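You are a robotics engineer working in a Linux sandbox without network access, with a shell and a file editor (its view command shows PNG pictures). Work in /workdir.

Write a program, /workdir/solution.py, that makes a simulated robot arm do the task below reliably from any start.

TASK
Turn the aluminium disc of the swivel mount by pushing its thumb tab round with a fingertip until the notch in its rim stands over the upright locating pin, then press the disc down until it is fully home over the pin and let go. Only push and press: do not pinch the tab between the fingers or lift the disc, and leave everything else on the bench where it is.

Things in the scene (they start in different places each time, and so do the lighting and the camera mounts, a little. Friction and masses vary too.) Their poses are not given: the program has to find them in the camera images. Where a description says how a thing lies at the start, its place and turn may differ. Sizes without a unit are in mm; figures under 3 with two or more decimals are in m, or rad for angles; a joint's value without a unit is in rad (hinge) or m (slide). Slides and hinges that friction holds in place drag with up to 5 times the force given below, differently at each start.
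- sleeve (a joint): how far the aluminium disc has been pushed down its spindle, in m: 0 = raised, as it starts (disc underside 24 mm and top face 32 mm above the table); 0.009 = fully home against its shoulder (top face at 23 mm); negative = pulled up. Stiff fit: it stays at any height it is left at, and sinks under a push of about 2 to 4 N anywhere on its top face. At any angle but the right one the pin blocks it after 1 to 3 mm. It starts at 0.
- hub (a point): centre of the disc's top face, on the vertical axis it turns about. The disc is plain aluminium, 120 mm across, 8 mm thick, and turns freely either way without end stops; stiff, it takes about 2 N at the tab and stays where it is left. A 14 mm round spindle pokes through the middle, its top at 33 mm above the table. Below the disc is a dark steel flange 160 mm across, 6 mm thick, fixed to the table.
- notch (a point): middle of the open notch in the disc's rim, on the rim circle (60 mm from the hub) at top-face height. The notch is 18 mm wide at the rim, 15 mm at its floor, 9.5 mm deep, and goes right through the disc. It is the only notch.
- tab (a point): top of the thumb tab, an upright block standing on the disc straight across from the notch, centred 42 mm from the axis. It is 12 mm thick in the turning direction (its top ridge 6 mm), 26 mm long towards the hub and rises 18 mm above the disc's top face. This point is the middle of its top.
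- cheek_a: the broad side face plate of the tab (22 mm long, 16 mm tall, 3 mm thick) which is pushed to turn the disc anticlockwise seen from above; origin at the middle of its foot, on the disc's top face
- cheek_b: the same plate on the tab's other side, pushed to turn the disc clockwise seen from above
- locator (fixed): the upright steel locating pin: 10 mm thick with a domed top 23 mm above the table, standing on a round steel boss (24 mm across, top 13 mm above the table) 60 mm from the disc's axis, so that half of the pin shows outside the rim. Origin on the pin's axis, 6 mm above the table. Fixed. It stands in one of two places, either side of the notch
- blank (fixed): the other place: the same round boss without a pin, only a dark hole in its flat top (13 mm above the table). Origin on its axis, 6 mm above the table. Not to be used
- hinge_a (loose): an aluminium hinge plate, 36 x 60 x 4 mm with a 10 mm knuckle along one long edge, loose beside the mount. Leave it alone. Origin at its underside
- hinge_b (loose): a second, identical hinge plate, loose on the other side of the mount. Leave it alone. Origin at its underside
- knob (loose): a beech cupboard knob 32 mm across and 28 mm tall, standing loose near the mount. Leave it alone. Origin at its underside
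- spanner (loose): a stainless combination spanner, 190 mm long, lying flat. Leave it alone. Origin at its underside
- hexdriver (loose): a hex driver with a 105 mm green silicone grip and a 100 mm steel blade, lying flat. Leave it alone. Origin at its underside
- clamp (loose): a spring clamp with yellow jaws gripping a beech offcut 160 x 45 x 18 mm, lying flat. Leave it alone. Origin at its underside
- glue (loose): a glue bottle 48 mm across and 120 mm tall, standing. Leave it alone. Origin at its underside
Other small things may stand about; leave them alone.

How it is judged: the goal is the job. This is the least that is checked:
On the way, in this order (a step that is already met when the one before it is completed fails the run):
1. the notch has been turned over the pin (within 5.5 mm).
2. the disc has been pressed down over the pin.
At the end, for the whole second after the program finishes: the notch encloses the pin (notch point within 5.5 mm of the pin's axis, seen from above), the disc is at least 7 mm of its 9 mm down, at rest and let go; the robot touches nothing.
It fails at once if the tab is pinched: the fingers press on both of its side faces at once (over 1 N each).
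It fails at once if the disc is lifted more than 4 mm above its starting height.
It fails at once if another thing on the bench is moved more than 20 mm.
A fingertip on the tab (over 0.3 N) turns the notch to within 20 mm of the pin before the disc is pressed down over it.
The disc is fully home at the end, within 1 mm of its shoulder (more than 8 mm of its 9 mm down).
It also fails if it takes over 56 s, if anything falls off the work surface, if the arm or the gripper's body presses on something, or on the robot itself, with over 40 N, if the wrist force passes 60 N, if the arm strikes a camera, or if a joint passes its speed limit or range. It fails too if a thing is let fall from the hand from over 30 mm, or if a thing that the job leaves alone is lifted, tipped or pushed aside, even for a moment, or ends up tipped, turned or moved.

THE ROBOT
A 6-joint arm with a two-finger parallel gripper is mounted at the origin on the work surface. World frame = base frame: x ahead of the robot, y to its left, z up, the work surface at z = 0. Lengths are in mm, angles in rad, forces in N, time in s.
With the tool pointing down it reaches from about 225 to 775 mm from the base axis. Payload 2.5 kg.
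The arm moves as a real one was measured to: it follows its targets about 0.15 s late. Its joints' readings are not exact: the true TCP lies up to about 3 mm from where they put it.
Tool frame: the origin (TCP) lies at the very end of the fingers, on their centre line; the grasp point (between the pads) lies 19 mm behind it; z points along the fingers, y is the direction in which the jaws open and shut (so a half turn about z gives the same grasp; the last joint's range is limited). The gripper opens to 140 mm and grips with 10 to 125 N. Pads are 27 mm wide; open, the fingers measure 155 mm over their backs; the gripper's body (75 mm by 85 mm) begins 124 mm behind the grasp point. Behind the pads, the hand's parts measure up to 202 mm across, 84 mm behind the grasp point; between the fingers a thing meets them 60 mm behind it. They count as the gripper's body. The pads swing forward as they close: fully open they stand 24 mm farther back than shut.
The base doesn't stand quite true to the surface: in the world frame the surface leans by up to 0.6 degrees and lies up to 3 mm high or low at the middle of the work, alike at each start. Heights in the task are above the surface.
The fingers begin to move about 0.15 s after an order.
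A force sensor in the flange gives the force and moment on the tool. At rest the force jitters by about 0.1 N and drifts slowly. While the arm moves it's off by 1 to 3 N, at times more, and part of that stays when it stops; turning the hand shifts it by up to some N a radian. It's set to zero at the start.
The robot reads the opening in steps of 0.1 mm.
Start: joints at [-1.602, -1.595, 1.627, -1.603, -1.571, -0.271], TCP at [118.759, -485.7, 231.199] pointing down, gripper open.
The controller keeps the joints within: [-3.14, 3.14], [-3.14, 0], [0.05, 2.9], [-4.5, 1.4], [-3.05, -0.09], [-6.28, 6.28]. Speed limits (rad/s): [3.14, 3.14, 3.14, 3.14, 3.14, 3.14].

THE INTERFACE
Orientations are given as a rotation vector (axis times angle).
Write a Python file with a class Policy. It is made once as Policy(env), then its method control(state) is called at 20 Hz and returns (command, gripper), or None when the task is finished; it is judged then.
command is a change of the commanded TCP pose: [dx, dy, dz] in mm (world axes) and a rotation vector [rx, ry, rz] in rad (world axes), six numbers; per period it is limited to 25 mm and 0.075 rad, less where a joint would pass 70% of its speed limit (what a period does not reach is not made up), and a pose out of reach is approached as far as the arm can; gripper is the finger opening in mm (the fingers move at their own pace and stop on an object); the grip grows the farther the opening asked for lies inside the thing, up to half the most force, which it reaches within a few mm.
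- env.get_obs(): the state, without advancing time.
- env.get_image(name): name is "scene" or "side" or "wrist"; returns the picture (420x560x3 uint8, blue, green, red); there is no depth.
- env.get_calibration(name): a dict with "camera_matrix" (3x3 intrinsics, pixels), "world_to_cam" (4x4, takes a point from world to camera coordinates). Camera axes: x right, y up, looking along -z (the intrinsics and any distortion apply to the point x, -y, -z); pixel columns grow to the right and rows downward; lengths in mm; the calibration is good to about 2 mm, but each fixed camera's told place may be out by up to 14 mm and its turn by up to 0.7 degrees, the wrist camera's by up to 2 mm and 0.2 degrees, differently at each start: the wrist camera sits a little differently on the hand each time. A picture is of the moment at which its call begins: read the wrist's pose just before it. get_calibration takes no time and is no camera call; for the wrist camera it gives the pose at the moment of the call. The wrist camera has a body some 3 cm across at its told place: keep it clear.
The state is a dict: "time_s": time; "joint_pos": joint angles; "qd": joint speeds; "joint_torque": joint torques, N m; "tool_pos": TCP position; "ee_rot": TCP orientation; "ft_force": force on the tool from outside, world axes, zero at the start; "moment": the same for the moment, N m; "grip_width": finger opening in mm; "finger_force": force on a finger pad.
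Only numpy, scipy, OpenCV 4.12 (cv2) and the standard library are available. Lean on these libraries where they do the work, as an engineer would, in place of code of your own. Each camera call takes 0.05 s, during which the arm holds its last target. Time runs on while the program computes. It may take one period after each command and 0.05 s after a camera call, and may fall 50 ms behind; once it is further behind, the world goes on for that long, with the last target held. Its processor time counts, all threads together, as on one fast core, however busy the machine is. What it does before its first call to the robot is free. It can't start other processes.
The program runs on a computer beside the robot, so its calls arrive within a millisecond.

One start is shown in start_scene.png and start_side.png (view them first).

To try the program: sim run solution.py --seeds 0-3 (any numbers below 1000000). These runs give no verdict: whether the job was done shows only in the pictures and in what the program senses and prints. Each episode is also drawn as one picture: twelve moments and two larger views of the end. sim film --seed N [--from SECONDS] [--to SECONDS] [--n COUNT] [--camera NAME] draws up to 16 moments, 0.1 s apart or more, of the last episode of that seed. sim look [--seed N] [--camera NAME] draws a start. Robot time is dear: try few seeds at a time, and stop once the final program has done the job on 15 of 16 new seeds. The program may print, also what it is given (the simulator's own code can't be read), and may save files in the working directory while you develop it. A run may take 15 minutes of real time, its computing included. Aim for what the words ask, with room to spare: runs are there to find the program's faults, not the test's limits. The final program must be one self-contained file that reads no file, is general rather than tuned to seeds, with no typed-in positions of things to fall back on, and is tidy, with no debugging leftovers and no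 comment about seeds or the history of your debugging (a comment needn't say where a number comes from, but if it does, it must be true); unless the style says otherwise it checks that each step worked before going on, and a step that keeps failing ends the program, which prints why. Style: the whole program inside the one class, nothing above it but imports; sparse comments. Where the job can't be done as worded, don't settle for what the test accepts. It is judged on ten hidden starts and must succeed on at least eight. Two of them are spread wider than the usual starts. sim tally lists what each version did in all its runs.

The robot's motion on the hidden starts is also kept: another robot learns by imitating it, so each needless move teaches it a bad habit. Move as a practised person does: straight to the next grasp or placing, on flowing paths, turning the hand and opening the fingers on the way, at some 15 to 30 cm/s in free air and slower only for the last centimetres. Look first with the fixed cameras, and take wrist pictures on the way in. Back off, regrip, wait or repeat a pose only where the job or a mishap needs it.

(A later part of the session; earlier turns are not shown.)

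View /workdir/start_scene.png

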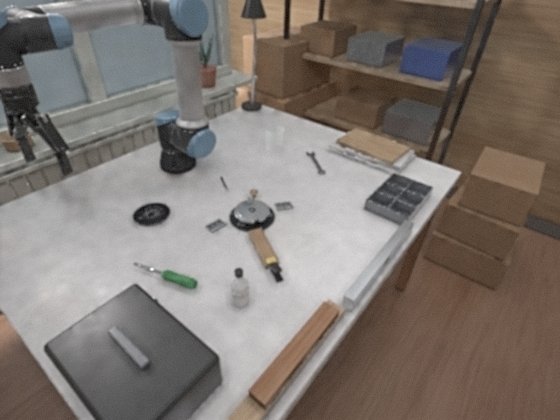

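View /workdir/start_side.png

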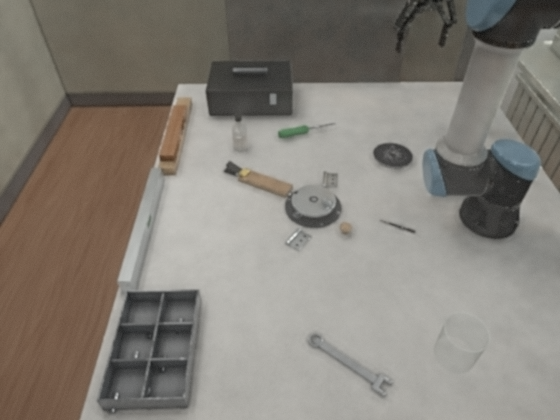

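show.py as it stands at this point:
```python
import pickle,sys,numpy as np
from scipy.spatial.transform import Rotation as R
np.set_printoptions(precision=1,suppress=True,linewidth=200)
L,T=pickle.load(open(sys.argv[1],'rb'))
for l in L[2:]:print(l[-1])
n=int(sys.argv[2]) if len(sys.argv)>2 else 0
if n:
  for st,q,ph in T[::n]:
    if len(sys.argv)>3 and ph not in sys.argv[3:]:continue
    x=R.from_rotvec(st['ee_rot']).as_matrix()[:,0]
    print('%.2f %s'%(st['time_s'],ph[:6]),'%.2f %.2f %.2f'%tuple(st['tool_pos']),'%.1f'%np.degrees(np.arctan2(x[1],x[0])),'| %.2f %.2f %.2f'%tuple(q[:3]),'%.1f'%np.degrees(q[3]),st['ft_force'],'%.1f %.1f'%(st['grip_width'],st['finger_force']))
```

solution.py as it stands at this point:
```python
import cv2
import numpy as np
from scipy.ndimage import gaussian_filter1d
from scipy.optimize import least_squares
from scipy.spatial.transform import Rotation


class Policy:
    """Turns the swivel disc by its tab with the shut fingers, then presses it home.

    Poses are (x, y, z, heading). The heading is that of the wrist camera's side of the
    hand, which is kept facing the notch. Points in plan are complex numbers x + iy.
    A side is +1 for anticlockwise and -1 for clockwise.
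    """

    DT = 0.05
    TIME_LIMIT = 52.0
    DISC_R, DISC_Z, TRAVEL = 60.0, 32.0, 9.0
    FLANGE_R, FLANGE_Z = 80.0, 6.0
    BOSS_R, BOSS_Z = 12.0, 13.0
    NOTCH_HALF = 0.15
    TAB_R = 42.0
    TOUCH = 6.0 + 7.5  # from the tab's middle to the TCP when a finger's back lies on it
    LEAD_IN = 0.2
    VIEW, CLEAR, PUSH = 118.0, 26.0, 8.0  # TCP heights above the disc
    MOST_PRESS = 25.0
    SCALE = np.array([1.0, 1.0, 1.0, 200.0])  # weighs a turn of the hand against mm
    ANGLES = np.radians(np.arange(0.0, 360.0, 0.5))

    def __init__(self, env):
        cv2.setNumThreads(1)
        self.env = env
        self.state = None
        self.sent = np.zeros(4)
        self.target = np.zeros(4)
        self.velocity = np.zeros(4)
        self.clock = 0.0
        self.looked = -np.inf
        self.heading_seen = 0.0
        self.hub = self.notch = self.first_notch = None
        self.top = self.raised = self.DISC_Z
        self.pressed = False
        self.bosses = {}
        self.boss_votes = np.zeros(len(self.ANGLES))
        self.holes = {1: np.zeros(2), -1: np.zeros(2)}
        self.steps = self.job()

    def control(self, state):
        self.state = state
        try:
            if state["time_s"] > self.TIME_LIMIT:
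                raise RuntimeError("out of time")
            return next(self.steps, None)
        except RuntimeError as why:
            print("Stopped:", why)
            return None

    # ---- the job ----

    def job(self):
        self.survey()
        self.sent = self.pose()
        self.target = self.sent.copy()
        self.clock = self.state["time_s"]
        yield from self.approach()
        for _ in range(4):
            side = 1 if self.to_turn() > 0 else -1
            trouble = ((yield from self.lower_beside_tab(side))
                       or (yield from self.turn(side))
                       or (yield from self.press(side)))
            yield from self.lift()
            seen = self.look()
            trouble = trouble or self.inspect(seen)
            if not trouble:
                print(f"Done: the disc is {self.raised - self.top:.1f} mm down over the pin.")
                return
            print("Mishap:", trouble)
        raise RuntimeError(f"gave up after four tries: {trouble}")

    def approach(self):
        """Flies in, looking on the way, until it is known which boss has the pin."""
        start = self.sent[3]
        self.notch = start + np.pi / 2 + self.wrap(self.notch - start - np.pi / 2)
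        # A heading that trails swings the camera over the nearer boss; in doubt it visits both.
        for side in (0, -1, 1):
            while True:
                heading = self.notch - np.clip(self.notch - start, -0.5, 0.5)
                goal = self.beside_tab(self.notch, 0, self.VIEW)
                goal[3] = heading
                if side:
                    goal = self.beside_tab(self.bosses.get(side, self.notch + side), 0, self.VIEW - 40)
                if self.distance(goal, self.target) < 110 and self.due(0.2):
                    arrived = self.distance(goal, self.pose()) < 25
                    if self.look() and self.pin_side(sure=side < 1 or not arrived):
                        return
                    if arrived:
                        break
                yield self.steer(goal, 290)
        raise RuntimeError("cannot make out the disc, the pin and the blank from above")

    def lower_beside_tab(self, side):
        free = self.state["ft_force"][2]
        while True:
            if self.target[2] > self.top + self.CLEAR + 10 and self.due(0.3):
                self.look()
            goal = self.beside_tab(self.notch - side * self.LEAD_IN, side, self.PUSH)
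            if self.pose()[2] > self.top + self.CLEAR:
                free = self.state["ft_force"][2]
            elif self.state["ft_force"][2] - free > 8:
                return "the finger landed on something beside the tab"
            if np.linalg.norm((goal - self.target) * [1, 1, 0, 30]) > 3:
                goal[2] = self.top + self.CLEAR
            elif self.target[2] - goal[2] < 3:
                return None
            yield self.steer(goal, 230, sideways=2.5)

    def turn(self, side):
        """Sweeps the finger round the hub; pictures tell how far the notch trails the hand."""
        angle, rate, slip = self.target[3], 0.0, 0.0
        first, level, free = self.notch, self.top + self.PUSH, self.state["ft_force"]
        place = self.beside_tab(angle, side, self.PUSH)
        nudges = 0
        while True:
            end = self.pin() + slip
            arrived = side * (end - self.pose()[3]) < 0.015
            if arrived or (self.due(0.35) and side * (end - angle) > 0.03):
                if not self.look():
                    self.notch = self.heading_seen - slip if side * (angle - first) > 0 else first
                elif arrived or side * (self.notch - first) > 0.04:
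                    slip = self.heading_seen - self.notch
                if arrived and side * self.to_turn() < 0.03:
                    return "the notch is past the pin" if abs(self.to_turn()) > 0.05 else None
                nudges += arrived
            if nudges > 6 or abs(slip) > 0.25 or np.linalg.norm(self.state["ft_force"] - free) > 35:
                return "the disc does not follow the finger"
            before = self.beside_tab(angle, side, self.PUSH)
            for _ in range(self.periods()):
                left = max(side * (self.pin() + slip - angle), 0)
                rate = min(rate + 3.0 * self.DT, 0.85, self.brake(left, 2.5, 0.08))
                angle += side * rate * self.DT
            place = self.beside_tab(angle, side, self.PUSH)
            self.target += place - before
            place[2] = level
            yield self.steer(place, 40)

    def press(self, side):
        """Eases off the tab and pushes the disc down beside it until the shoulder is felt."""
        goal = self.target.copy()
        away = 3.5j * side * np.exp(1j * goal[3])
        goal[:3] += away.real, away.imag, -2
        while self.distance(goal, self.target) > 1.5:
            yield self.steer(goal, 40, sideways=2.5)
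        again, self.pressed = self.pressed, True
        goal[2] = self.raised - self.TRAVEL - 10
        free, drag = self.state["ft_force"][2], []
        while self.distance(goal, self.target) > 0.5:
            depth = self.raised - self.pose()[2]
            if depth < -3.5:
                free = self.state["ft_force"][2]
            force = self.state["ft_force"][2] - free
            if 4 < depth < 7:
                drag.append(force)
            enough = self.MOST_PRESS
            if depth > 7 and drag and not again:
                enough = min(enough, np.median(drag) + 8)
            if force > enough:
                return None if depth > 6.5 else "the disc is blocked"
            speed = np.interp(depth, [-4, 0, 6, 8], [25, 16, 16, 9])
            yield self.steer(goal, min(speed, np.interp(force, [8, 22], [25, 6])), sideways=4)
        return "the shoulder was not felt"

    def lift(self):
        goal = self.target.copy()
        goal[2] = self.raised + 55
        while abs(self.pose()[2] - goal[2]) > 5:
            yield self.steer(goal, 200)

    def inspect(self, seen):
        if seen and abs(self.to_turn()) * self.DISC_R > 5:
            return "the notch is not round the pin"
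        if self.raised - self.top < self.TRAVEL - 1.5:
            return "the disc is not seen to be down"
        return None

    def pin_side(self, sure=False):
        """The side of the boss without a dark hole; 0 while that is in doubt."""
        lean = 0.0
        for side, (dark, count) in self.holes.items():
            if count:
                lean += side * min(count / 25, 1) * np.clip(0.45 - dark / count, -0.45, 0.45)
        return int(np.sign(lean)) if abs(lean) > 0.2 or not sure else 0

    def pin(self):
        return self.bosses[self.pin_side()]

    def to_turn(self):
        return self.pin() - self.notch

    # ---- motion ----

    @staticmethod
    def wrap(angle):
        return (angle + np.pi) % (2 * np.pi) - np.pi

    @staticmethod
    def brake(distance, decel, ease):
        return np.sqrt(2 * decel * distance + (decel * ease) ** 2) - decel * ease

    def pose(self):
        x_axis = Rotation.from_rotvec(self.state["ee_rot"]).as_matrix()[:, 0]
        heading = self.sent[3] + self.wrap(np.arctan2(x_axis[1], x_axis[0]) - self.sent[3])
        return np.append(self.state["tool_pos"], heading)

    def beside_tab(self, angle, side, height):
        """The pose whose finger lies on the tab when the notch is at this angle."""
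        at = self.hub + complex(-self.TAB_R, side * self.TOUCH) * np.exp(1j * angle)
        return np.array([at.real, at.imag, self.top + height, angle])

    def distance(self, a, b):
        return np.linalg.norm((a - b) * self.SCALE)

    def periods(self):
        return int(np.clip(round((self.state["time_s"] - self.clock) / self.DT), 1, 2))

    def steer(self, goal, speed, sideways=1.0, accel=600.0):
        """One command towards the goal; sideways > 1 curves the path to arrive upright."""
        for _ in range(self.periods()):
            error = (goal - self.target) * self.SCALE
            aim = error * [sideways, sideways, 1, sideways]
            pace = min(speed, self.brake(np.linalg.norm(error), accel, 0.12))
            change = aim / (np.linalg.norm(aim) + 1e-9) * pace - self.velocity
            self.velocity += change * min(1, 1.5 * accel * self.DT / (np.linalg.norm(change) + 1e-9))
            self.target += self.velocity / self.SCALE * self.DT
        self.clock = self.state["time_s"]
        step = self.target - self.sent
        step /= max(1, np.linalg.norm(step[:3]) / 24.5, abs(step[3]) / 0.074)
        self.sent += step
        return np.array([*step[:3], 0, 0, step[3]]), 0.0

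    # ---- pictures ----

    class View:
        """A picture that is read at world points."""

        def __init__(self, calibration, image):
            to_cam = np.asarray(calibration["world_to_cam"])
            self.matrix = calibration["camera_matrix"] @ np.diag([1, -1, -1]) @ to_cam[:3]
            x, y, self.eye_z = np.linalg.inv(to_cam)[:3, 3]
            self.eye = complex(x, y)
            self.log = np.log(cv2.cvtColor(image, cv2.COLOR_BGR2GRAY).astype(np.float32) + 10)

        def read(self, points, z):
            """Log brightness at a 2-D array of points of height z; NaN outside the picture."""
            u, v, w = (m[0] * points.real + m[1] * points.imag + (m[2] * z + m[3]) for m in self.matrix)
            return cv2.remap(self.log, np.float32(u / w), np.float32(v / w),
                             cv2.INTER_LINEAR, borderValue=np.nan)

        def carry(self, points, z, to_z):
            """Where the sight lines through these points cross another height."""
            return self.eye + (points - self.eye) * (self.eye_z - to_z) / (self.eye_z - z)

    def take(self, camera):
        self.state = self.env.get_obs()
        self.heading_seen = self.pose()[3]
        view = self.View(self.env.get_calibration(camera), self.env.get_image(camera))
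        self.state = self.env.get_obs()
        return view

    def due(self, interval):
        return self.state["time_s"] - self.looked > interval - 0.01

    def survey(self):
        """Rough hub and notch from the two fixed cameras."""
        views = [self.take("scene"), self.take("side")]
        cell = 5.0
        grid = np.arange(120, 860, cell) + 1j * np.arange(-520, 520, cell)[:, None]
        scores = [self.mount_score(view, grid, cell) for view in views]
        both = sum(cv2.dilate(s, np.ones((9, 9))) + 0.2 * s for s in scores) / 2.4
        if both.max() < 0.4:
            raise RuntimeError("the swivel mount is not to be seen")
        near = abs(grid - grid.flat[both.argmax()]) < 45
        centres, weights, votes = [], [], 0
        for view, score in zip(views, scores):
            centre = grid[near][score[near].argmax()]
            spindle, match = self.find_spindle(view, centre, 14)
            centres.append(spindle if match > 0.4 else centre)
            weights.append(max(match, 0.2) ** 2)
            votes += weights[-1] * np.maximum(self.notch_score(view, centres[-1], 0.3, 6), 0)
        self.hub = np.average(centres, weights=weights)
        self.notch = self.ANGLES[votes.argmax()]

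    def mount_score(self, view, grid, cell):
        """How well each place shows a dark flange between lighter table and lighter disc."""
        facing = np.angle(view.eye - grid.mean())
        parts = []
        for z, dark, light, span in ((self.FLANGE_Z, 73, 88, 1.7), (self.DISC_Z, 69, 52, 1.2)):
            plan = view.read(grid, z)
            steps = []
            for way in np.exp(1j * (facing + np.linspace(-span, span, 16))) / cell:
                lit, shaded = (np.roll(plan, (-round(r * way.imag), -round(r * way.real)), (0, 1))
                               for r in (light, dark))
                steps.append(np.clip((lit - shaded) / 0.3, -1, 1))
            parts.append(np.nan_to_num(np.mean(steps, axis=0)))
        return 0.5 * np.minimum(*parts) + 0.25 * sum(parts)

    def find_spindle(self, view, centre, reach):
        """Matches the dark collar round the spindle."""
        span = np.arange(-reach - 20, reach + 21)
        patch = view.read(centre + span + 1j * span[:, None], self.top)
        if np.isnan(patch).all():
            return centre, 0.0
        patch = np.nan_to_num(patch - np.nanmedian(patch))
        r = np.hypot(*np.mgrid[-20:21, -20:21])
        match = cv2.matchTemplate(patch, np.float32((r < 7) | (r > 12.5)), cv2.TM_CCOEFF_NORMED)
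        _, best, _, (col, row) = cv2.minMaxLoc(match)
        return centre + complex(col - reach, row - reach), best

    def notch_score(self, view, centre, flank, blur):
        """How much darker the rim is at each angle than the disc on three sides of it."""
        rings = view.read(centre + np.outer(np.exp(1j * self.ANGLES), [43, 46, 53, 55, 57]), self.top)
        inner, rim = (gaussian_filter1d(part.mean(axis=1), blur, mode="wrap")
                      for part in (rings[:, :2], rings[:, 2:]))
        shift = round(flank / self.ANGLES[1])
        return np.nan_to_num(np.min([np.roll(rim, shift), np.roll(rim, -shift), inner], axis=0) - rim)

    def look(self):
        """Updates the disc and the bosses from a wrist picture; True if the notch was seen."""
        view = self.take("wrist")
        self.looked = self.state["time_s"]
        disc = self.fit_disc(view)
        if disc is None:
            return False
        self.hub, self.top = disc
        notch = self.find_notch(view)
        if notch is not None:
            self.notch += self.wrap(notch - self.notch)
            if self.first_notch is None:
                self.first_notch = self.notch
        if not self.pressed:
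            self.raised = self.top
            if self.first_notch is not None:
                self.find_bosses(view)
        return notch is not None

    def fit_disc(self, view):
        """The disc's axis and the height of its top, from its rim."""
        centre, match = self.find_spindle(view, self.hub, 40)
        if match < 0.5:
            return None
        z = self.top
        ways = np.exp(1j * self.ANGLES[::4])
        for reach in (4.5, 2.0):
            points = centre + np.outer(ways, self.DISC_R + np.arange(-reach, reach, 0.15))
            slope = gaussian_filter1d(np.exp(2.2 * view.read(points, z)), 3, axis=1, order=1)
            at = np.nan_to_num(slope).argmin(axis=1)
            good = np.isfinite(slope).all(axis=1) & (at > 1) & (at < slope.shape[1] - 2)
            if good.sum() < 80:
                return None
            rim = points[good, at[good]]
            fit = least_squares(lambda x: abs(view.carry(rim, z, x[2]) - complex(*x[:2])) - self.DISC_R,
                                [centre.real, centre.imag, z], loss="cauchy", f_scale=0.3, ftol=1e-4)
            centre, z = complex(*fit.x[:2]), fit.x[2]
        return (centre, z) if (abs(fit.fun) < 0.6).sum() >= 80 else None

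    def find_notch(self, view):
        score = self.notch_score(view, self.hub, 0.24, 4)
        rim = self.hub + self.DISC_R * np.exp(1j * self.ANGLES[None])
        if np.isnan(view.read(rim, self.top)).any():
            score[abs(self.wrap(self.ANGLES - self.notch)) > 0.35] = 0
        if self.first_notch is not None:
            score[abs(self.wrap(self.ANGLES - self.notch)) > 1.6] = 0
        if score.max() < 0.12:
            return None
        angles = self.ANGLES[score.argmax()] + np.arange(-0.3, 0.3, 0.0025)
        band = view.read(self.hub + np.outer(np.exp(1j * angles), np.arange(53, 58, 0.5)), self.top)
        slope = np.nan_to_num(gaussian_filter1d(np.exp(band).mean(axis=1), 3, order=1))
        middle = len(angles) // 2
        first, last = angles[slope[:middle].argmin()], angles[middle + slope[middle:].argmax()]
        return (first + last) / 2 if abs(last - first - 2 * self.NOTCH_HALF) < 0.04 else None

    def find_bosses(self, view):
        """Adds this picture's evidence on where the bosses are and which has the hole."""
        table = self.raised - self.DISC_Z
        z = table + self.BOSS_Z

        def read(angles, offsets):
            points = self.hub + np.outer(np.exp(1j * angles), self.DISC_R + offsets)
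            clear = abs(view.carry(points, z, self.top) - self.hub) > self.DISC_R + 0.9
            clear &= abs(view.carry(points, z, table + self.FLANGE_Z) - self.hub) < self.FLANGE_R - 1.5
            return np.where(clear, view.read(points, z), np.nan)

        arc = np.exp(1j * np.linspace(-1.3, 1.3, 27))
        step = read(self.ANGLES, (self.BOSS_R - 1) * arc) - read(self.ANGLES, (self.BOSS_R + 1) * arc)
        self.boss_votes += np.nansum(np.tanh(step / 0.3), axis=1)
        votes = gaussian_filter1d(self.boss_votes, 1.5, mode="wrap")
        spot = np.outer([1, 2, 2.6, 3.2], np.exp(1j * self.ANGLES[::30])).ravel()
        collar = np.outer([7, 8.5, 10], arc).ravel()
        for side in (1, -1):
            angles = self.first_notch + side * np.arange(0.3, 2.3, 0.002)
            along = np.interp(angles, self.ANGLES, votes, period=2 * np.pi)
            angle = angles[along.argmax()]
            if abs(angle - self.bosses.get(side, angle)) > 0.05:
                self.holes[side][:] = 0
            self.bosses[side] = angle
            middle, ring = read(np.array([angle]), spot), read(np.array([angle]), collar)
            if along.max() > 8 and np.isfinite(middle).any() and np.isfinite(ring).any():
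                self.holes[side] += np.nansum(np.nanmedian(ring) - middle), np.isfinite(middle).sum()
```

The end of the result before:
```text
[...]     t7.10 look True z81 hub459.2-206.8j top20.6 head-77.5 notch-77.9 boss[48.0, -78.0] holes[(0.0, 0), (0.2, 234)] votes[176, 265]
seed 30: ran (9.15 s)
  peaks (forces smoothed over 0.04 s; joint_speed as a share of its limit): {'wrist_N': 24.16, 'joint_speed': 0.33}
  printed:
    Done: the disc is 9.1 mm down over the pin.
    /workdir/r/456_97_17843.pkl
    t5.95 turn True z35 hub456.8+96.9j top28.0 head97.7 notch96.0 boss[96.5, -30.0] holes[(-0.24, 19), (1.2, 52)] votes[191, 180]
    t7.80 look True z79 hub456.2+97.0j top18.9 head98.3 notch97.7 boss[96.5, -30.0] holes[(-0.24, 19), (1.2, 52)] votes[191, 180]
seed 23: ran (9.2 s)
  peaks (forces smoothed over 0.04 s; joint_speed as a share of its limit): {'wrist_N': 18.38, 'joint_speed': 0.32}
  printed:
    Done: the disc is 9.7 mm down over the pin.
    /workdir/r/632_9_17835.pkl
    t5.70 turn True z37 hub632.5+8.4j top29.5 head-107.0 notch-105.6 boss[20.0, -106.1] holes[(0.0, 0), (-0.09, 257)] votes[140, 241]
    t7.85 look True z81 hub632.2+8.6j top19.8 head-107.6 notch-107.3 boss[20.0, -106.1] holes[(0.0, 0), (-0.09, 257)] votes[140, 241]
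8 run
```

```bash
cd /workdir; cat > feat.py <<'E'
import pickle,glob,numpy as np,cv2
from solution import Policy
tiles=[]
for f in sorted(glob.glob('r0/*')+glob.glob('r/*')):
    L,T=pickle.load(open(f,'rb'));p=Policy(None);p.state={'time_s':0}
    it=iter(L);cur=[None]
    def take(n):
        l=next(it);cur[0]=Policy.View(l[2],l[3]);return cur[0]
    p.take=take;p.survey();p.notch=p.wrap(p.notch);out=[];row=[]
    for k in range(3):
        ok=p.look();v=cur[0];z=p.top-19
        if not p.bosses: out.append('--');continue
        def read(off,a=p.bosses[-1]):
            pts=p.hub+np.exp(1j*a)*(60+off[None])
            clear=abs(v.carry(pts,z,p.top)-p.hub)>60.9
            return np.where(clear,v.read(pts,z),np.nan)
        arc=np.exp(1j*np.linspace(-1.3,1.3,27))
        m=read(np.outer([1,2,2.6,3.2],np.exp(1j*p.ANGLES[::30])).ravel());c=np.nanmedian(read(np.outer([7,8.5,10],arc).ravel()));fl=np.nanmedian(read(15*arc))
        out.append('n%2d c%.2f f%5.2f'%(np.isfinite(m).sum(),c-np.nanmean(m),fl-np.nanmean(m)))
        if k<2:
          o=np.arange(-18,18,.25);g=np.exp(v.read(p.hub+np.exp(1j*p.bosses[-1])*(60-o[:,None]+1j*o),z))-10;row.append(np.clip(np.nan_to_num(g)*1.6,0,255).astype('u1'))
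    print(f[:12],out,[l[-1].split()[1] for l in L[2:]].count('approa'),L[-1][-1].split('holes')[1])
    tiles.append(np.vstack((row*2)[:2]))
while len(tiles)%7: tiles.append(tiles[0]*0)
cv2.imwrite('m.png',np.vstack([np.hstack(tiles[i:i+7]) for i in range(0,len(tiles),7)]))
E
python3 feat.py 2>&1 | grep -v -i warn
```

View /workdir/m.png

```text
r/456_97_178 ['--', '--', 'n35 c1.25 f 0.25'] 3 [(-0.24, 19), (1.2, 52)] votes[191, 180]
Traceback (most recent call last):
  File "/workdir/feat.py", line 23, in <module>
    tiles.append(np.vstack((row*2)[:2]))
                 ~~~~~~~~~^^^^^^^^^^^^^
ValueError: need at least one array to concatenate
```

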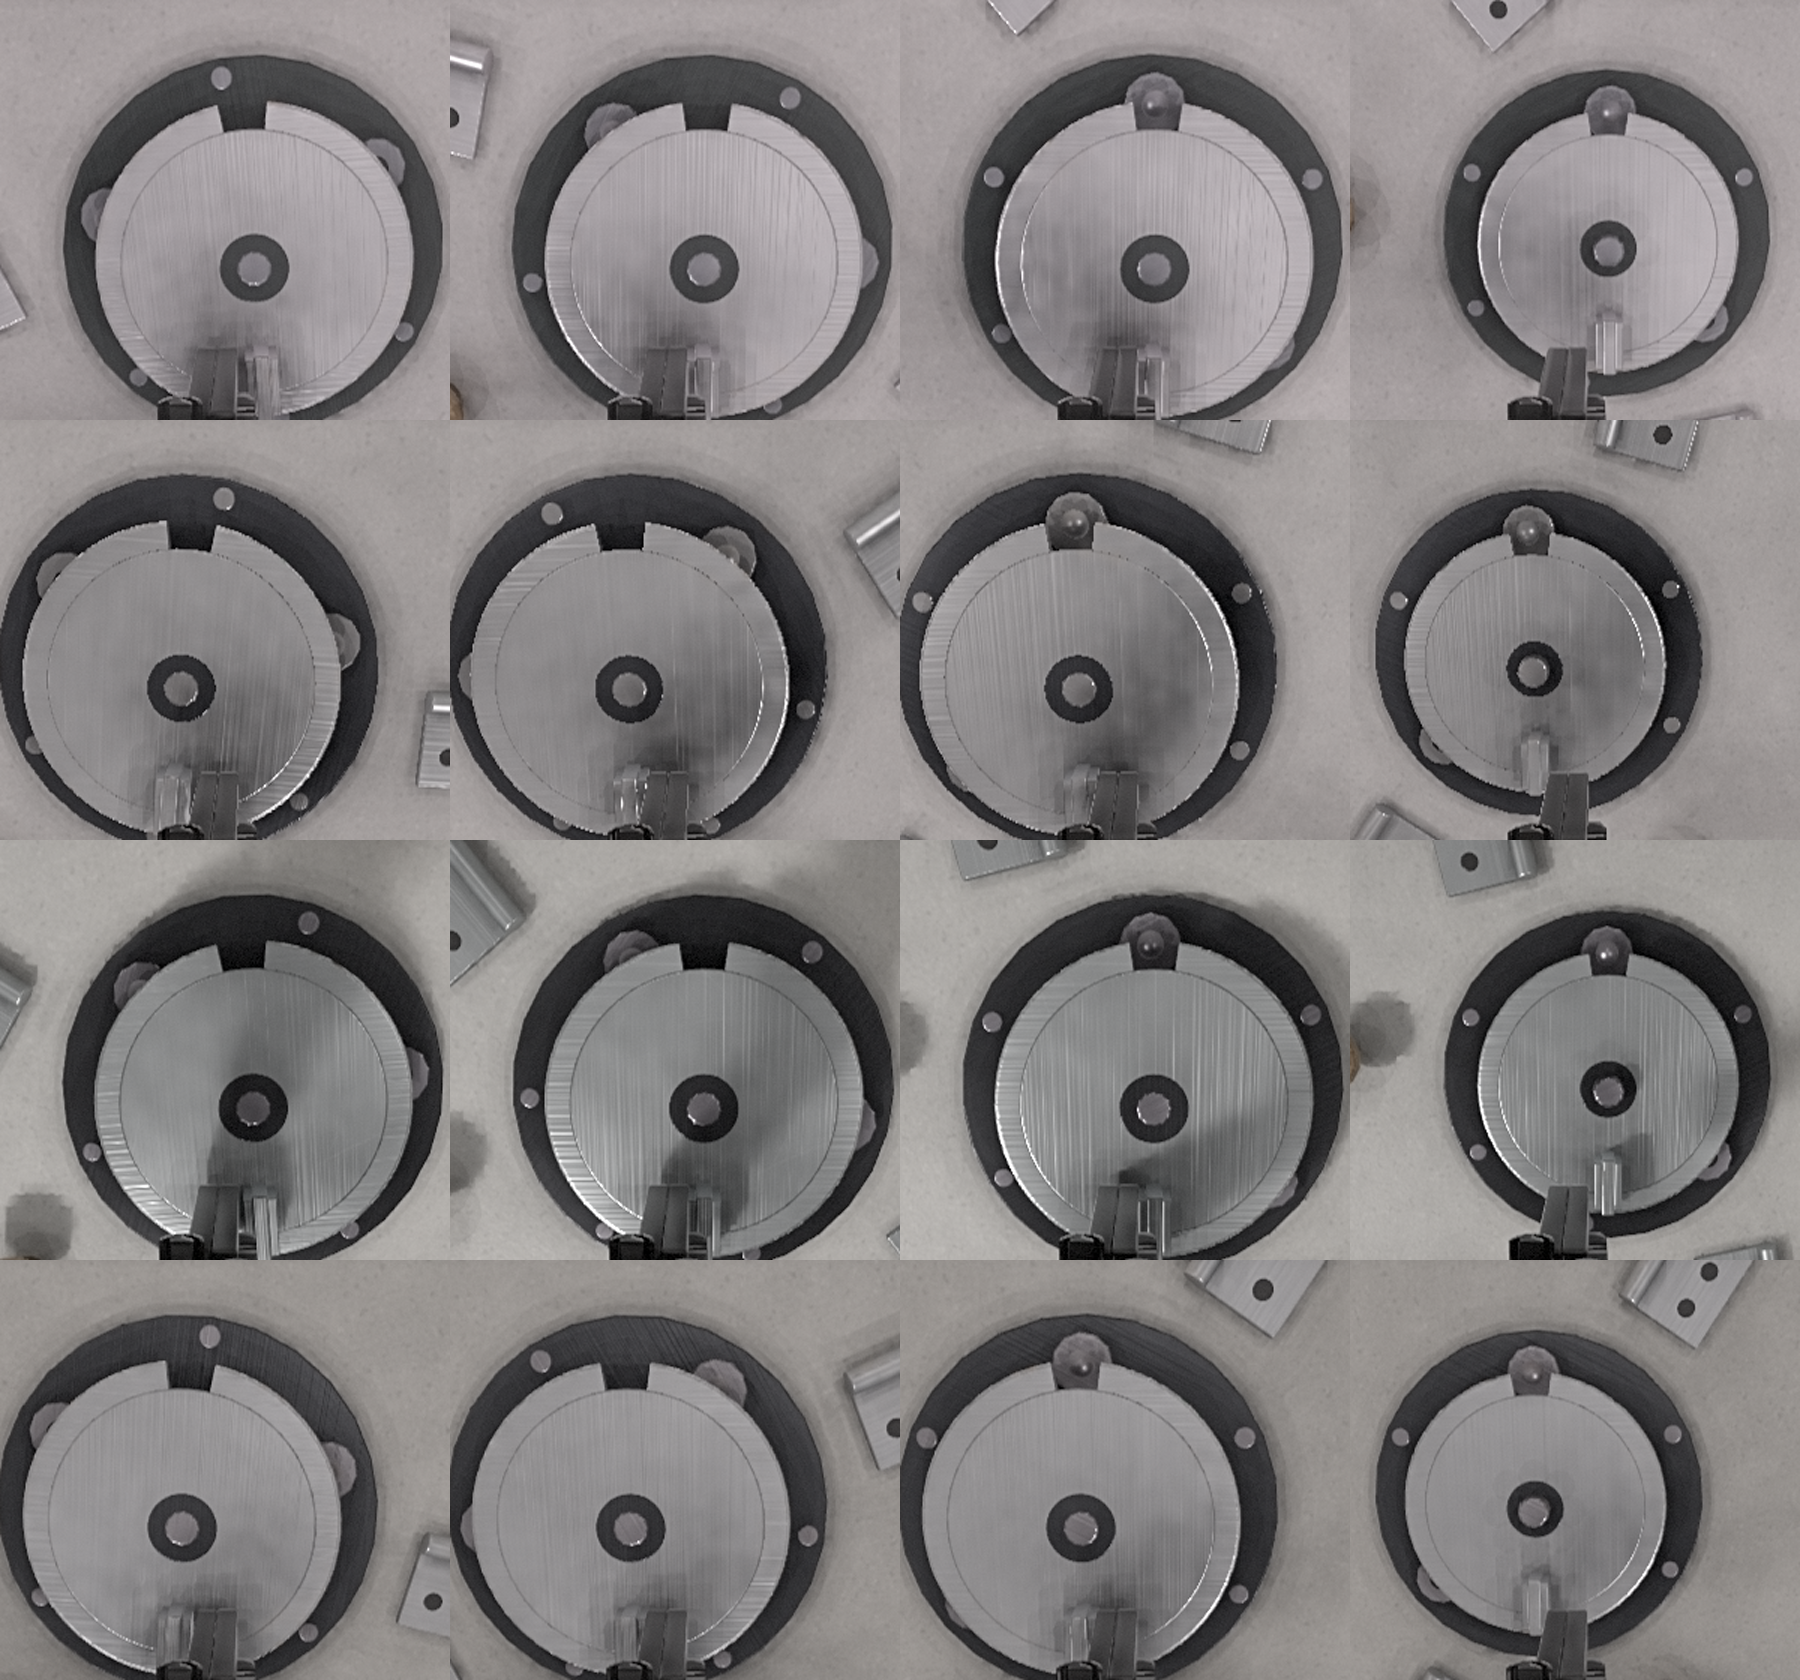

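```bash
cd /workdir; sed -i 's/if k<2:/if 1:/' feat.py; python3 feat.py 2>&1 | grep -v -i warn; python3 show.py r/456* 2 approach lower_beside_tab | awk 'NR<7||NR>28'
```

View /workdir/m.png

```text
  out.append('n%2d c%.2f f%5.2f'%(np.isfinite(m).sum(),c-np.nanmean(m),fl-np.nanmean(m)))
r/456_97_178 ['--', '--', 'n35 c1.25 f 0.25'] 3 [(-0.24, 19), (1.2, 52)] votes[191, 180]
r/459_-207_1 ['n96 c0.21 f-0.55', 'n63 c0.17 f-0.58', 'n32 c0.24 f-0.47'] 1 [(0.0, 0), (0.2, 234)] votes[176, 265]
r/460_-196_1 ['n58 c0.97 f 0.18', 'n29 c1.03 f 0.32', 'n 8 c0.79 f 0.23'] 1 [(0.01, 19), (0.97, 95)] votes[186, 199]
r/464_-100_1 ['n85 c0.89 f 0.05', 'n39 c1.02 f 0.20', 'n 0 cnan f  nan'] 1 [(-0.13, 21), (0.93, 124)] votes[177, 179]
r/520_54_178 ['n81 c1.00 f 0.31', 'n37 c1.13 f 0.48', 'n 5 c1.05 f 0.50'] 1 [(0.1, 21), (1.04, 123)] votes[194, 202]
r/527_-118_1 ['n96 c-0.16 f-0.99', 'n60 c-0.14 f-0.91', 'n22 c0.08 f-0.68'] 1 [(0.0, 0), (-0.1, 217)] votes[158, 241]
r/555_6_1780 ['n96 c-0.10 f-0.90', 'n75 c-0.07 f-0.53', 'n35 c0.05 f-0.35'] 1 [(0.0, 0), (-0.05, 245)] votes[146, 232]
r/558_-87_17 ['n86 c0.94 f 0.05', 'n47 c1.09 f 0.24', 'n12 c1.05 f 0.34'] 1 [(-0.05, 18), (1.0, 145)] votes[187, 209]
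r/569_123_17 ['n96 c0.07 f-0.98', 'n74 c-0.10 f-1.02', 'n38 c-0.09 f-0.90'] 1 [(0.0, 0), (-0.02, 252)] votes[116, 215]
r/581_11_177 ['n96 c1.35 f 0.47', 'n73 c1.34 f 0.45', 'n 8 c1.45 f 0.71'] 1 [(-0.03, 21), (1.35, 177)] votes[175, 179]
r/589_-161_1 ['n45 c0.25 f-0.46', 'n38 c0.28 f-0.39', 'n26 c0.15 f-0.42'] 3 [(0.0, 0), (0.25, 188)] votes[184, 291]
r/632_9_1783 ['n96 c-0.11 f-0.98', 'n77 c-0.13 f-0.79', 'n36 c-0.04 f-0.66'] 1 [(0.0, 0), (-0.09, 257)] votes[140, 241]
r0/584_212_1 ['n21 c1.06 f 0.22', 'n12 c1.30 f 0.54', 'n 5 c1.15 f 0.44'] 1 [(-0.08, 40), (1.07, 32)]
r0/626_-79_1 ['n74 c0.08 f-0.32', 'n48 c0.05 f-0.26', 'n28 c0.17 f-0.16'] 1 [(0.0, 0), (0.06, 234)]
t2.30 approa False z167 hub455.0+101.1j top29.5 head-15.4 notch29.0 boss[] holes[(0.0, 0), (0.0, 0)] votes[]
t2.55 approa False z159 hub455.6+101.1j top30.2 head-8.1 notch29.0 boss[] holes[(0.0, 0), (0.0, 0)] votes[]
t2.80 approa True z152 hub455.7+100.7j top28.6 head-2.9 notch28.0 boss[96.0, -30.5] holes[(0.0, 0), (1.25, 35)] votes[17, 26]
t3.15 lower_ True z132 hub455.1+99.9j top26.7 head6.3 notch28.2 boss[96.5, -30.4] holes[(0.0, 0), (1.2, 52)] votes[37, 53]
t3.80 turn True z43 hub455.7+98.3j top27.7 head16.7 notch27.6 boss[96.4, -30.1] holes[(0.0, 0), (1.2, 52)] votes[61, 78]
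t4.20 turn True z35 hub455.9+98.0j top28.2 head23.9 notch28.2 boss[96.5, -30.0] holes[(0.0, 0), (1.2, 52)] votes[85, 104]
1.80 approa 303.04 -157.09 183.52 -31.3 | 327.68 -111.21 176.92 -25.1 [-0.6 -2.1 -1.4] 0.0 0.0
1.90 approa 315.97 -133.94 180.20 -28.1 | 340.63 -87.99 173.56 -21.9 [-2.2 -3.5 -0.8] 0.0 0.0
2.00 approa 328.89 -110.77 176.85 -24.9 | 353.58 -64.77 170.19 -18.7 [-3.  -3.1 -0.4] 0.0 0.0
2.10 approa 341.81 -87.61 173.51 -21.7 | 366.53 -41.55 166.83 -15.5 [-2.  -3.3  0.6] 0.0 0.0
2.20 approa 354.74 -64.44 170.18 -18.6 | 379.49 -18.33 163.47 -12.4 [-1.7 -1.8 -1. ] 0.0 0.0
2.30 approa 367.66 -41.26 166.85 -15.4 | 397.80 14.50 158.71 -7.9 [-1.4 -2.5 -0.6] 0.0 0.0
2.45 approa 384.76 -10.24 162.37 -11.2 | 404.50 34.71 155.33 -5.3 [-1.2 -3.7 -0.3] 0.0 0.0
2.55 approa 396.35 13.05 158.86 -8.1 | 411.08 56.60 151.60 -2.6 [-0.3 -3.2 -0.4] 0.0 0.0
2.70 approa 405.93 39.52 154.46 -4.7 | 414.27 66.54 150.21 -1.4 [-2.1 -2.7  0.4] 0.0 0.0
2.80 lower_ 410.66 54.48 152.06 -2.9 | 416.52 78.22 144.87 1.5 [-0.8 -2.9  0.3] 0.0 0.0
2.95 lower_ 414.91 68.72 149.26 -0.8 | 415.54 85.99 134.32 5.9 [ 0.2 -2.5  0.5] 0.0 0.0
3.05 lower_ 415.98 77.76 143.04 2.2 | 413.85 92.76 119.43 10.5 [ 0.  -2.8  2.5] 0.0 0.0
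3.15 lower_ 415.40 85.76 132.20 6.3 | 411.82 98.83 94.30 15.2 [-1.9 -2.8  2. ] 0.0 0.0
3.30 lower_ 413.81 94.25 112.50 11.7 | 411.28 100.15 75.43 16.3 [-0.6 -2.6  2.8] 0.0 0.0
3.40 lower_ 412.58 97.87 93.71 14.4 | 411.10 100.59 60.52 16.6 [-0.3 -2.8  0.5] 0.0 0.0
3.50 lower_ 411.72 99.65 75.78 15.8 | 411.05 100.71 49.70 16.7 [ 0.5 -4.  -0.2] 0.0 0.0
3.60 lower_ 411.29 100.36 61.30 16.4 | 411.04 100.73 42.51 16.8 [-0.6 -3.9 -1. ] 0.0 0.0
3.70 lower_ 411.08 100.62 50.61 16.7 | 411.04 100.73 38.29 16.8 [-1.  -2.9 -0.1] 0.0 0.0
```

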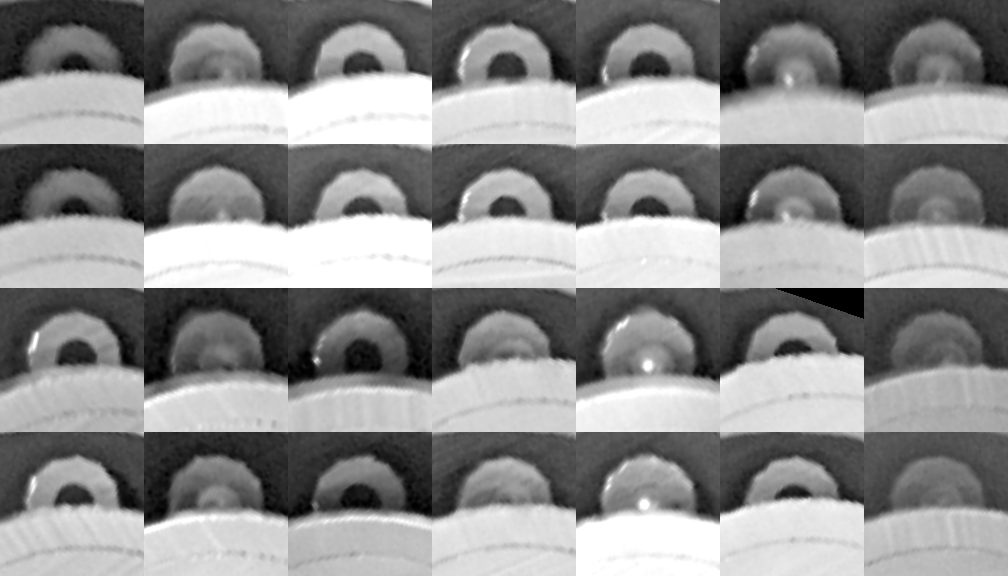

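```bash
cd /workdir; python3 show.py r/456*; python3 -c "
import pickle,glob,cv2,numpy as np
L,T=pickle.load(open(glob.glob('r/456*')[0],'rb'))
a=[l[3] for l in L[2:8]]
cv2.imwrite('m.png',np.vstack([np.hstack(a[:3]),np.hstack(a[3:])]))"
```

View /workdir/m.png

```text
t2.30 approa False z167 hub455.0+101.1j top29.5 head-15.4 notch29.0 boss[] holes[(0.0, 0), (0.0, 0)] votes[]
t2.55 approa False z159 hub455.6+101.1j top30.2 head-8.1 notch29.0 boss[] holes[(0.0, 0), (0.0, 0)] votes[]
t2.80 approa True z152 hub455.7+100.7j top28.6 head-2.9 notch28.0 boss[96.0, -30.5] holes[(0.0, 0), (1.25, 35)] votes[17, 26]
t3.15 lower_ True z132 hub455.1+99.9j top26.7 head6.3 notch28.2 boss[96.5, -30.4] holes[(0.0, 0), (1.2, 52)] votes[37, 53]
t3.80 turn True z43 hub455.7+98.3j top27.7 head16.7 notch27.6 boss[96.4, -30.1] holes[(0.0, 0), (1.2, 52)] votes[61, 78]
t4.20 turn True z35 hub455.9+98.0j top28.2 head23.9 notch28.2 boss[96.5, -30.0] holes[(0.0, 0), (1.2, 52)] votes[85, 104]
t4.60 turn True z35 hub456.0+97.7j top28.3 head42.8 notch41.5 boss[96.5, -30.0] holes[(0.0, 0), (1.2, 52)] votes[111, 127]
t5.00 turn True z35 hub456.1+97.3j top28.0 head62.3 notch60.7 boss[96.5, -30.0] holes[(0.02, 4), (1.2, 52)] votes[138, 147]
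t5.40 turn True z35 hub456.4+97.0j top28.1 head81.8 notch80.0 boss[96.5, -30.0] holes[(-0.11, 12), (1.2, 52)] votes[165, 165]
t5.95 turn True z35 hub456.8+96.9j top28.0 head97.7 notch96.0 boss[96.5, -30.0] holes[(-0.24, 19), (1.2, 52)] votes[191, 180]
t7.80 look True z79 hub456.2+97.0j top18.9 head98.3 notch97.7 boss[96.5, -30.0] holes[(-0.24, 19), (1.2, 52)] votes[191, 180]
```

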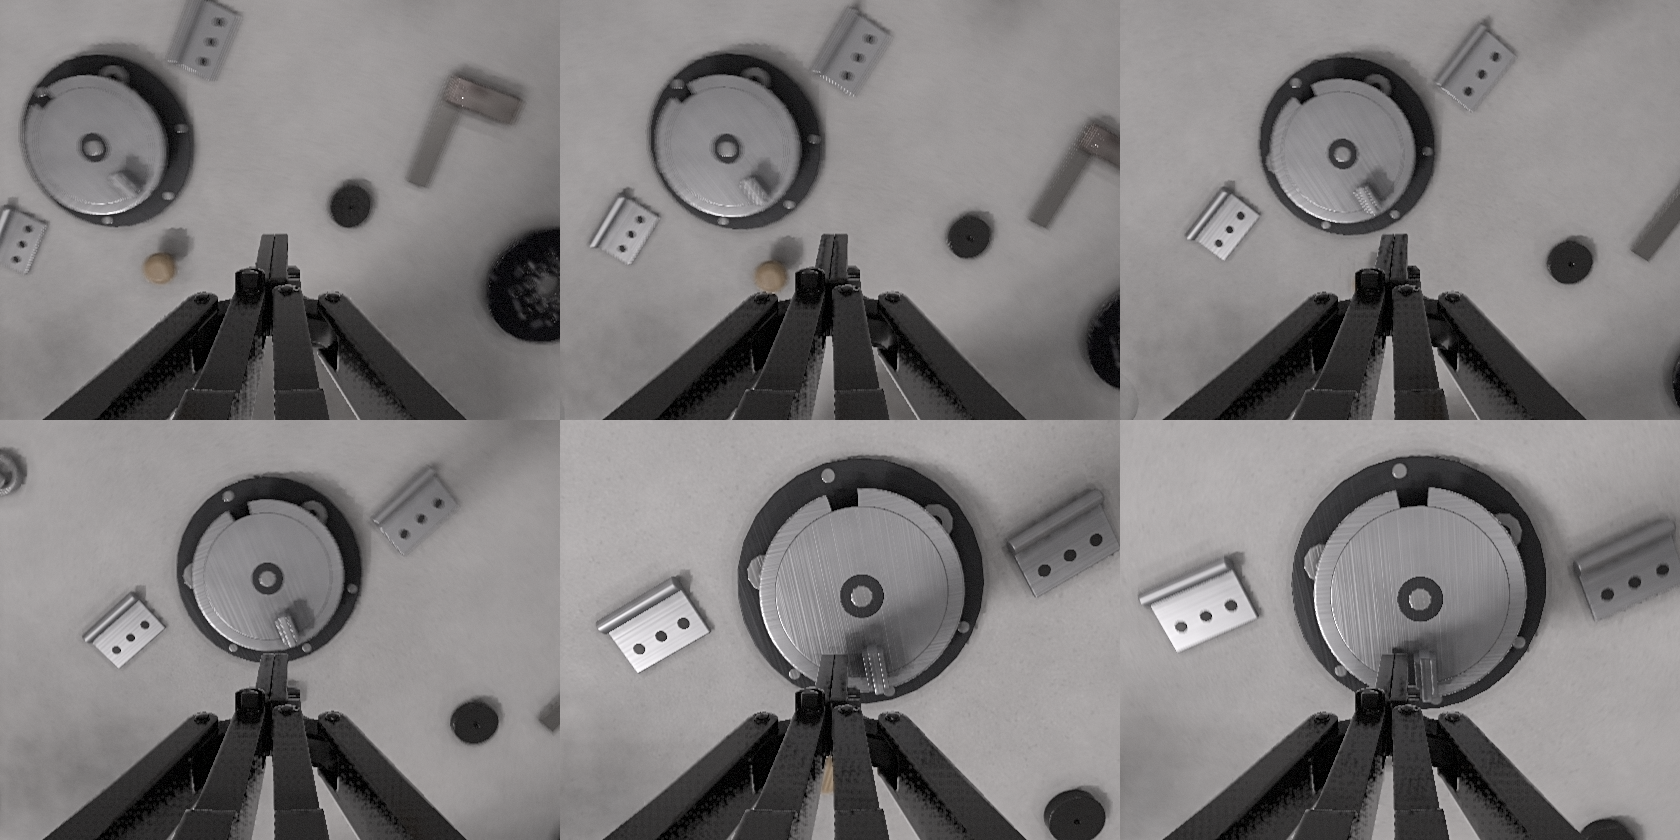

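```bash
cd /workdir; python3 - <<'E'
s=open('solution.py').read()
def rep(a,b):
    global s
    assert s.count(a)==1,a
    s=s.replace(a,b)
rep("MOST_PRESS = 25.0","MOST_PRESS = 30.0")
rep("NOTCH_HALF) < 0.04","NOTCH_HALF) < 0.07")
rep("""        self.bosses = {}
""","""        self.pin_side = 0
        self.bosses = {}
""")
a=s.index("    def pin_side(self");b=s.index("    def pin(self")
s=s[:a]+s[b:]
rep("self.bosses[self.pin_side()]","self.bosses[self.pin_side]")
rep("""                heading = self.notch - np.clip(self.notch - start, -0.5, 0.5)
                goal = self.beside_tab(self.notch, 0, self.VIEW)
                goal[3] = heading
                if side:
                    goal = self.beside_tab(self.bosses.get(side, self.notch + side), 0, self.VIEW - 40)
""","""                if side:
                    goal = self.beside_tab(self.bosses.get(side, self.notch + side), 0, self.VIEW - 40)
                else:
                    goal = self.beside_tab(self.notch, 0, self.VIEW)
                    goal[3] -= np.clip(self.notch - start, -0.5, 0.5)
""")
rep("self.pin_side(sure=side < 1 or not arrived):","self.pin_side:")
rep("""        place = self.beside_tab(angle, side, self.PUSH)
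        nudges = 0
""","""        nudges = 0
""")
rep("""            if self.first_notch is not None:
                self.find_bosses(view)
""","""        if self.first_notch is not None:
            self.find_bosses(view)
            self.choose_pin()
""")
s+='''
    def choose_pin(self):
        """A dark middle marks the blank, an even one the pin; either settles the choice."""
        lean = sum(side * min(count / 25, 1) * np.clip(0.55 - dark / count, -0.45, 0.45)
                   for side, (dark, count) in self.holes.items() if count)
        if abs(lean) > 0.18:
            self.pin_side = int(np.sign(lean))
'''
open('solution.py','w').write(s)
E
mkdir -p r1; mv r/* r1/
cat solution.py dbg_tail.py - > f1.py <<'E'

_Q=Policy
class Policy(_Q):
    def pin(s): return super().pin()+(0 if s.pressed else 0.16*s.pin_side)
E
cat solution.py dbg_tail.py - > f2.py <<'E'

_Q=Policy
class Policy(_Q):
    def choose_pin(s):
        if s.holes[1][1]>20 and s.holes[-1][1]>20: super().choose_pin()
E
sim run f1.py --seeds 7; sim run f2.py --seeds 8; for f in r/*; do python3 show.py $f; done
python3 - <<'E'
import pickle,glob,numpy as np
for f in glob.glob('r1/*'):
    L,T=pickle.load(open(f,'rb'))
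    print(f,[round(2*np.median([s['finger_force'] for s,q,p in T if p==ph and s['finger_force']>.2]),1) for ph in('turn','press')])
E
```

```text
seed 7: ran (13.05 s)
  peaks (forces smoothed over 0.04 s; joint_speed as a share of its limit): {'wrist_N': 32.5, 'joint_speed': 0.33}
  printed:
    Mishap: the notch is not round the pin
    Done: the disc is 9.0 mm down over the pin.
    /workdir/r/461_113_17993.pkl
    t9.50 turn True z35 hub461.1+113.1j top27.6 head-75.6 notch-76.4 boss[51.5, -75.0] holes[(0.0, 0), (-0.07, 283)] votes[227, 376]
    t11.70 look True z81 hub460.7+113.2j top20.6 head-75.0 notch-78.5 boss[51.5, -75.0] holes[(0.0, 0), (-0.08, 304)] votes[253, 403]
seed 7 drawn, picture: /workdir/pics/film_25_7.png
1 run
seed 8: ran (13.5 s)
  peaks (forces smoothed over 0.04 s; joint_speed as a share of its limit): {'wrist_N': 20.41, 'joint_speed': 0.48}
  printed:
    Done: the disc is 9.3 mm down over the pin.
    /workdir/r/582_195_18057.pkl
    t10.15 turn True z36 hub582.5+194.9j top28.4 head65.8 notch64.1 boss[65.0, -61.1] holes[(0.07, 90), (1.25, 303)] votes[435, 487]
    t12.15 look True z80 hub582.2+194.8j top19.1 head66.6 notch64.9 boss[65.0, -61.1] holes[(0.04, 111), (1.25, 303)] votes[462, 512]
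seed 8 drawn, picture: /workdir/pics/film_26_8.png
1 run
t2.30 approa True z167 hub458.7+115.4j top28.4 head-48.1 notch-14.3 boss[117.4, -75.0] holes[(0.0, 0), (-0.09, 96)] votes[3, 26]
t2.65 lower_ True z153 hub458.9+113.8j top29.7 head-38.3 notch-14.0 boss[51.5, -75.0] holes[(0.0, 0), (-0.09, 164)] votes[13, 53]
t3.00 lower_ True z126 hub458.9+113.7j top29.5 head-18.8 notch-14.2 boss[51.5, -75.0] holes[(0.0, 0), (-0.08, 195)] votes[34, 80]
t3.65 turn True z47 hub459.4+113.4j top29.7 head-2.8 notch-14.4 boss[51.0, -75.0] holes[(0.0, 0), (-0.08, 198)] votes[57, 107]
t4.05 turn True z38 hub459.7+113.4j top29.8 head-9.9 notch-14.4 boss[51.0, -75.0] holes[(0.0, 0), (-0.07, 202)] votes[79, 134]
t4.45 turn True z37 hub460.2+113.6j top29.7 head-28.8 notch-28.4 boss[51.0, -75.0] holes[(0.0, 0), (-0.07, 214)] votes[97, 161]
t4.85 turn True z37 hub460.6+113.6j top29.6 head-48.3 notch-47.6 boss[51.0, -75.0] holes[(0.0, 0), (-0.06, 226)] votes[112, 188]
t5.25 turn True z37 hub461.0+113.4j top29.6 head-67.8 notch-67.0 boss[51.5, -75.0] holes[(0.0, 0), (-0.06, 235)] votes[125, 215]
t5.80 turn True z37 hub461.3+113.2j top29.7 head-84.3 notch-83.6 boss[51.5, -75.0] holes[(0.0, 0), (-0.06, 239)] votes[136, 241]
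t7.75 look True z81 hub461.0+113.2j top27.1 head-84.9 notch-84.4 boss[51.5, -75.0] holes[(0.0, 0), (-0.06, 248)] votes[154, 268]
t8.10 lower_ True z79 hub461.0+113.1j top27.3 head-89.5 notch-84.3 boss[51.5, -75.0] holes[(0.0, 0), (-0.07, 258)] votes[173, 295]
t8.60 turn True z45 hub461.2+112.8j top27.4 head-95.7 notch-84.2 boss[51.5, -75.0] holes[(0.0, 0), (-0.07, 266)] votes[190, 322]
t9.00 turn True z36 hub461.2+112.9j top27.6 head-88.6 notch-84.2 boss[51.5, -75.0] holes[(0.0, 0), (-0.07, 274)] votes[208, 349]
t9.50 turn True z35 hub461.1+113.1j top27.6 head-75.6 notch-76.4 boss[51.5, -75.0] holes[(0.0, 0), (-0.07, 283)] votes[227, 376]
t11.70 look True z81 hub460.7+113.2j top20.6 head-75.0 notch-78.5 boss[51.5, -75.0] holes[(0.0, 0), (-0.08, 304)] votes[253, 403]
t2.70 approa True z164 hub582.6+198.8j top26.3 head-46.7 notch-11.6 boss[25.0, -61.1] holes[(0.0, 0), (1.12, 96)] votes[4, 26]
t2.95 approa True z157 hub582.6+197.7j top27.8 head-43.8 notch-11.9 boss[106.5, -61.1] holes[(0.0, 0), (1.13, 174)] votes[5, 53]
t3.20 approa True z150 hub582.8+197.0j top28.3 head-41.7 notch-11.9 boss[65.0, -61.4] holes[(0.0, 0), (1.2, 221)] votes[14, 80]
t3.45 approa True z147 hub582.8+196.7j top27.9 head-40.8 notch-12.1 boss[65.0, -61.4] holes[(0.0, 0), (1.22, 247)] votes[33, 107]
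t3.70 approa True z142 hub582.9+196.6j top27.7 head-42.9 notch-12.1 boss[65.0, -61.4] holes[(0.0, 0), (1.25, 271)] votes[53, 134]
t3.95 approa True z124 hub583.3+196.5j top27.9 head-52.2 notch-12.1 boss[65.0, -61.4] holes[(0.0, 0), (1.25, 290)] votes[73, 161]
t4.20 approa True z111 hub583.4+196.5j top28.1 head-58.8 notch-12.1 boss[65.0, -61.4] holes[(0.0, 0), (1.25, 303)] votes[93, 188]
t5.55 approa True z106 hub582.1+195.3j top28.7 head24.4 notch-11.6 boss[65.0, -61.4] holes[(0.07, 10), (1.25, 303)] votes[120, 214]
t5.80 approa True z106 hub582.0+195.0j top28.6 head41.6 notch-11.8 boss[65.0, -61.1] holes[(0.14, 26), (1.25, 303)] votes[147, 238]
t6.15 lower_ True z105 hub582.1+195.0j top28.4 head56.1 notch-12.1 boss[65.0, -61.1] holes[(0.13, 41), (1.25, 303)] votes[174, 260]
t6.50 lower_ True z101 hub582.1+195.3j top28.4 head41.8 notch-12.3 boss[65.0, -61.4] holes[(0.14, 57), (1.25, 303)] votes[201, 284]
t6.85 lower_ True z94 hub582.2+195.7j top28.4 head19.8 notch-12.3 boss[65.0, -61.4] holes[(0.13, 66), (1.25, 303)] votes[228, 310]
t7.20 lower_ True z84 hub582.4+196.1j top28.5 head-2.6 notch-12.2 boss[65.0, -61.4] holes[(0.13, 66), (1.25, 303)] votes[254, 336]
t7.85 turn True z46 hub583.0+196.4j top28.4 head-23.5 notch-12.1 boss[65.0, -61.4] holes[(0.13, 66), (1.25, 303)] votes[278, 363]
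t8.25 turn True z37 hub583.0+196.3j top28.5 head-16.5 notch-11.9 boss[65.0, -61.4] holes[(0.13, 66), (1.25, 303)] votes[302, 389]
t8.65 turn True z37 hub582.7+196.0j top28.5 head2.4 notch1.0 boss[65.0, -61.1] holes[(0.13, 66), (1.25, 303)] votes[328, 413]
t9.05 turn True z36 hub582.6+195.7j top28.6 head21.9 notch20.4 boss[65.0, -61.1] holes[(0.12, 68), (1.25, 303)] votes[354, 435]
t9.45 turn True z36 hub582.4+195.4j top28.6 head41.3 notch39.6 boss[65.0, -61.1] holes[(0.12, 74), (1.25, 303)] votes[381, 455]
t9.85 turn True z36 hub582.5+195.0j top28.4 head59.7 notch58.1 boss[65.0, -61.1] holes[(0.1, 82), (1.25, 303)] votes[408, 471]
t10.15 turn True z36 hub582.5+194.9j top28.4 head65.8 notch64.1 boss[65.0, -61.1] holes[(0.07, 90), (1.25, 303)] votes[435, 487]
t12.15 look True z80 hub582.2+194.8j top19.1 head66.6 notch64.9 boss[65.0, -61.1] holes[(0.04, 111), (1.25, 303)] votes[462, 512]
r1/464_-100_17805.pkl [np.float64(2.1), np.float64(8.4)]
r1/569_123_17806.pkl [np.float64(2.1), np.float64(9.5)]
r1/632_9_17835.pkl [np.float64(2.1), np.float64(5.8)]
r1/459_-207_17832.pkl [np.float64(2.8), np.float64(6.2)]
r1/589_-161_17746.pkl [np.float64(1.9), np.float64(8.2)]
r1/527_-118_17751.pkl [np.float64(2.1), np.float64(9.5)]
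r1/558_-87_17832.pkl [np.float64(2.1), np.float64(9.9)]
r1/456_97_17843.pkl [np.float64(2.1), np.float64(9.4)]
r1/555_6_17805.pkl [np.float64(2.1), np.float64(8.6)]
r1/460_-196_17743.pkl [np.float64(2.1), np.float64(8.6)]
r1/581_11_17742.pkl [np.float64(3.0), np.float64(8.8)]
r1/520_54_17806.pkl [np.float64(2.1), np.float64(3.0)]
```

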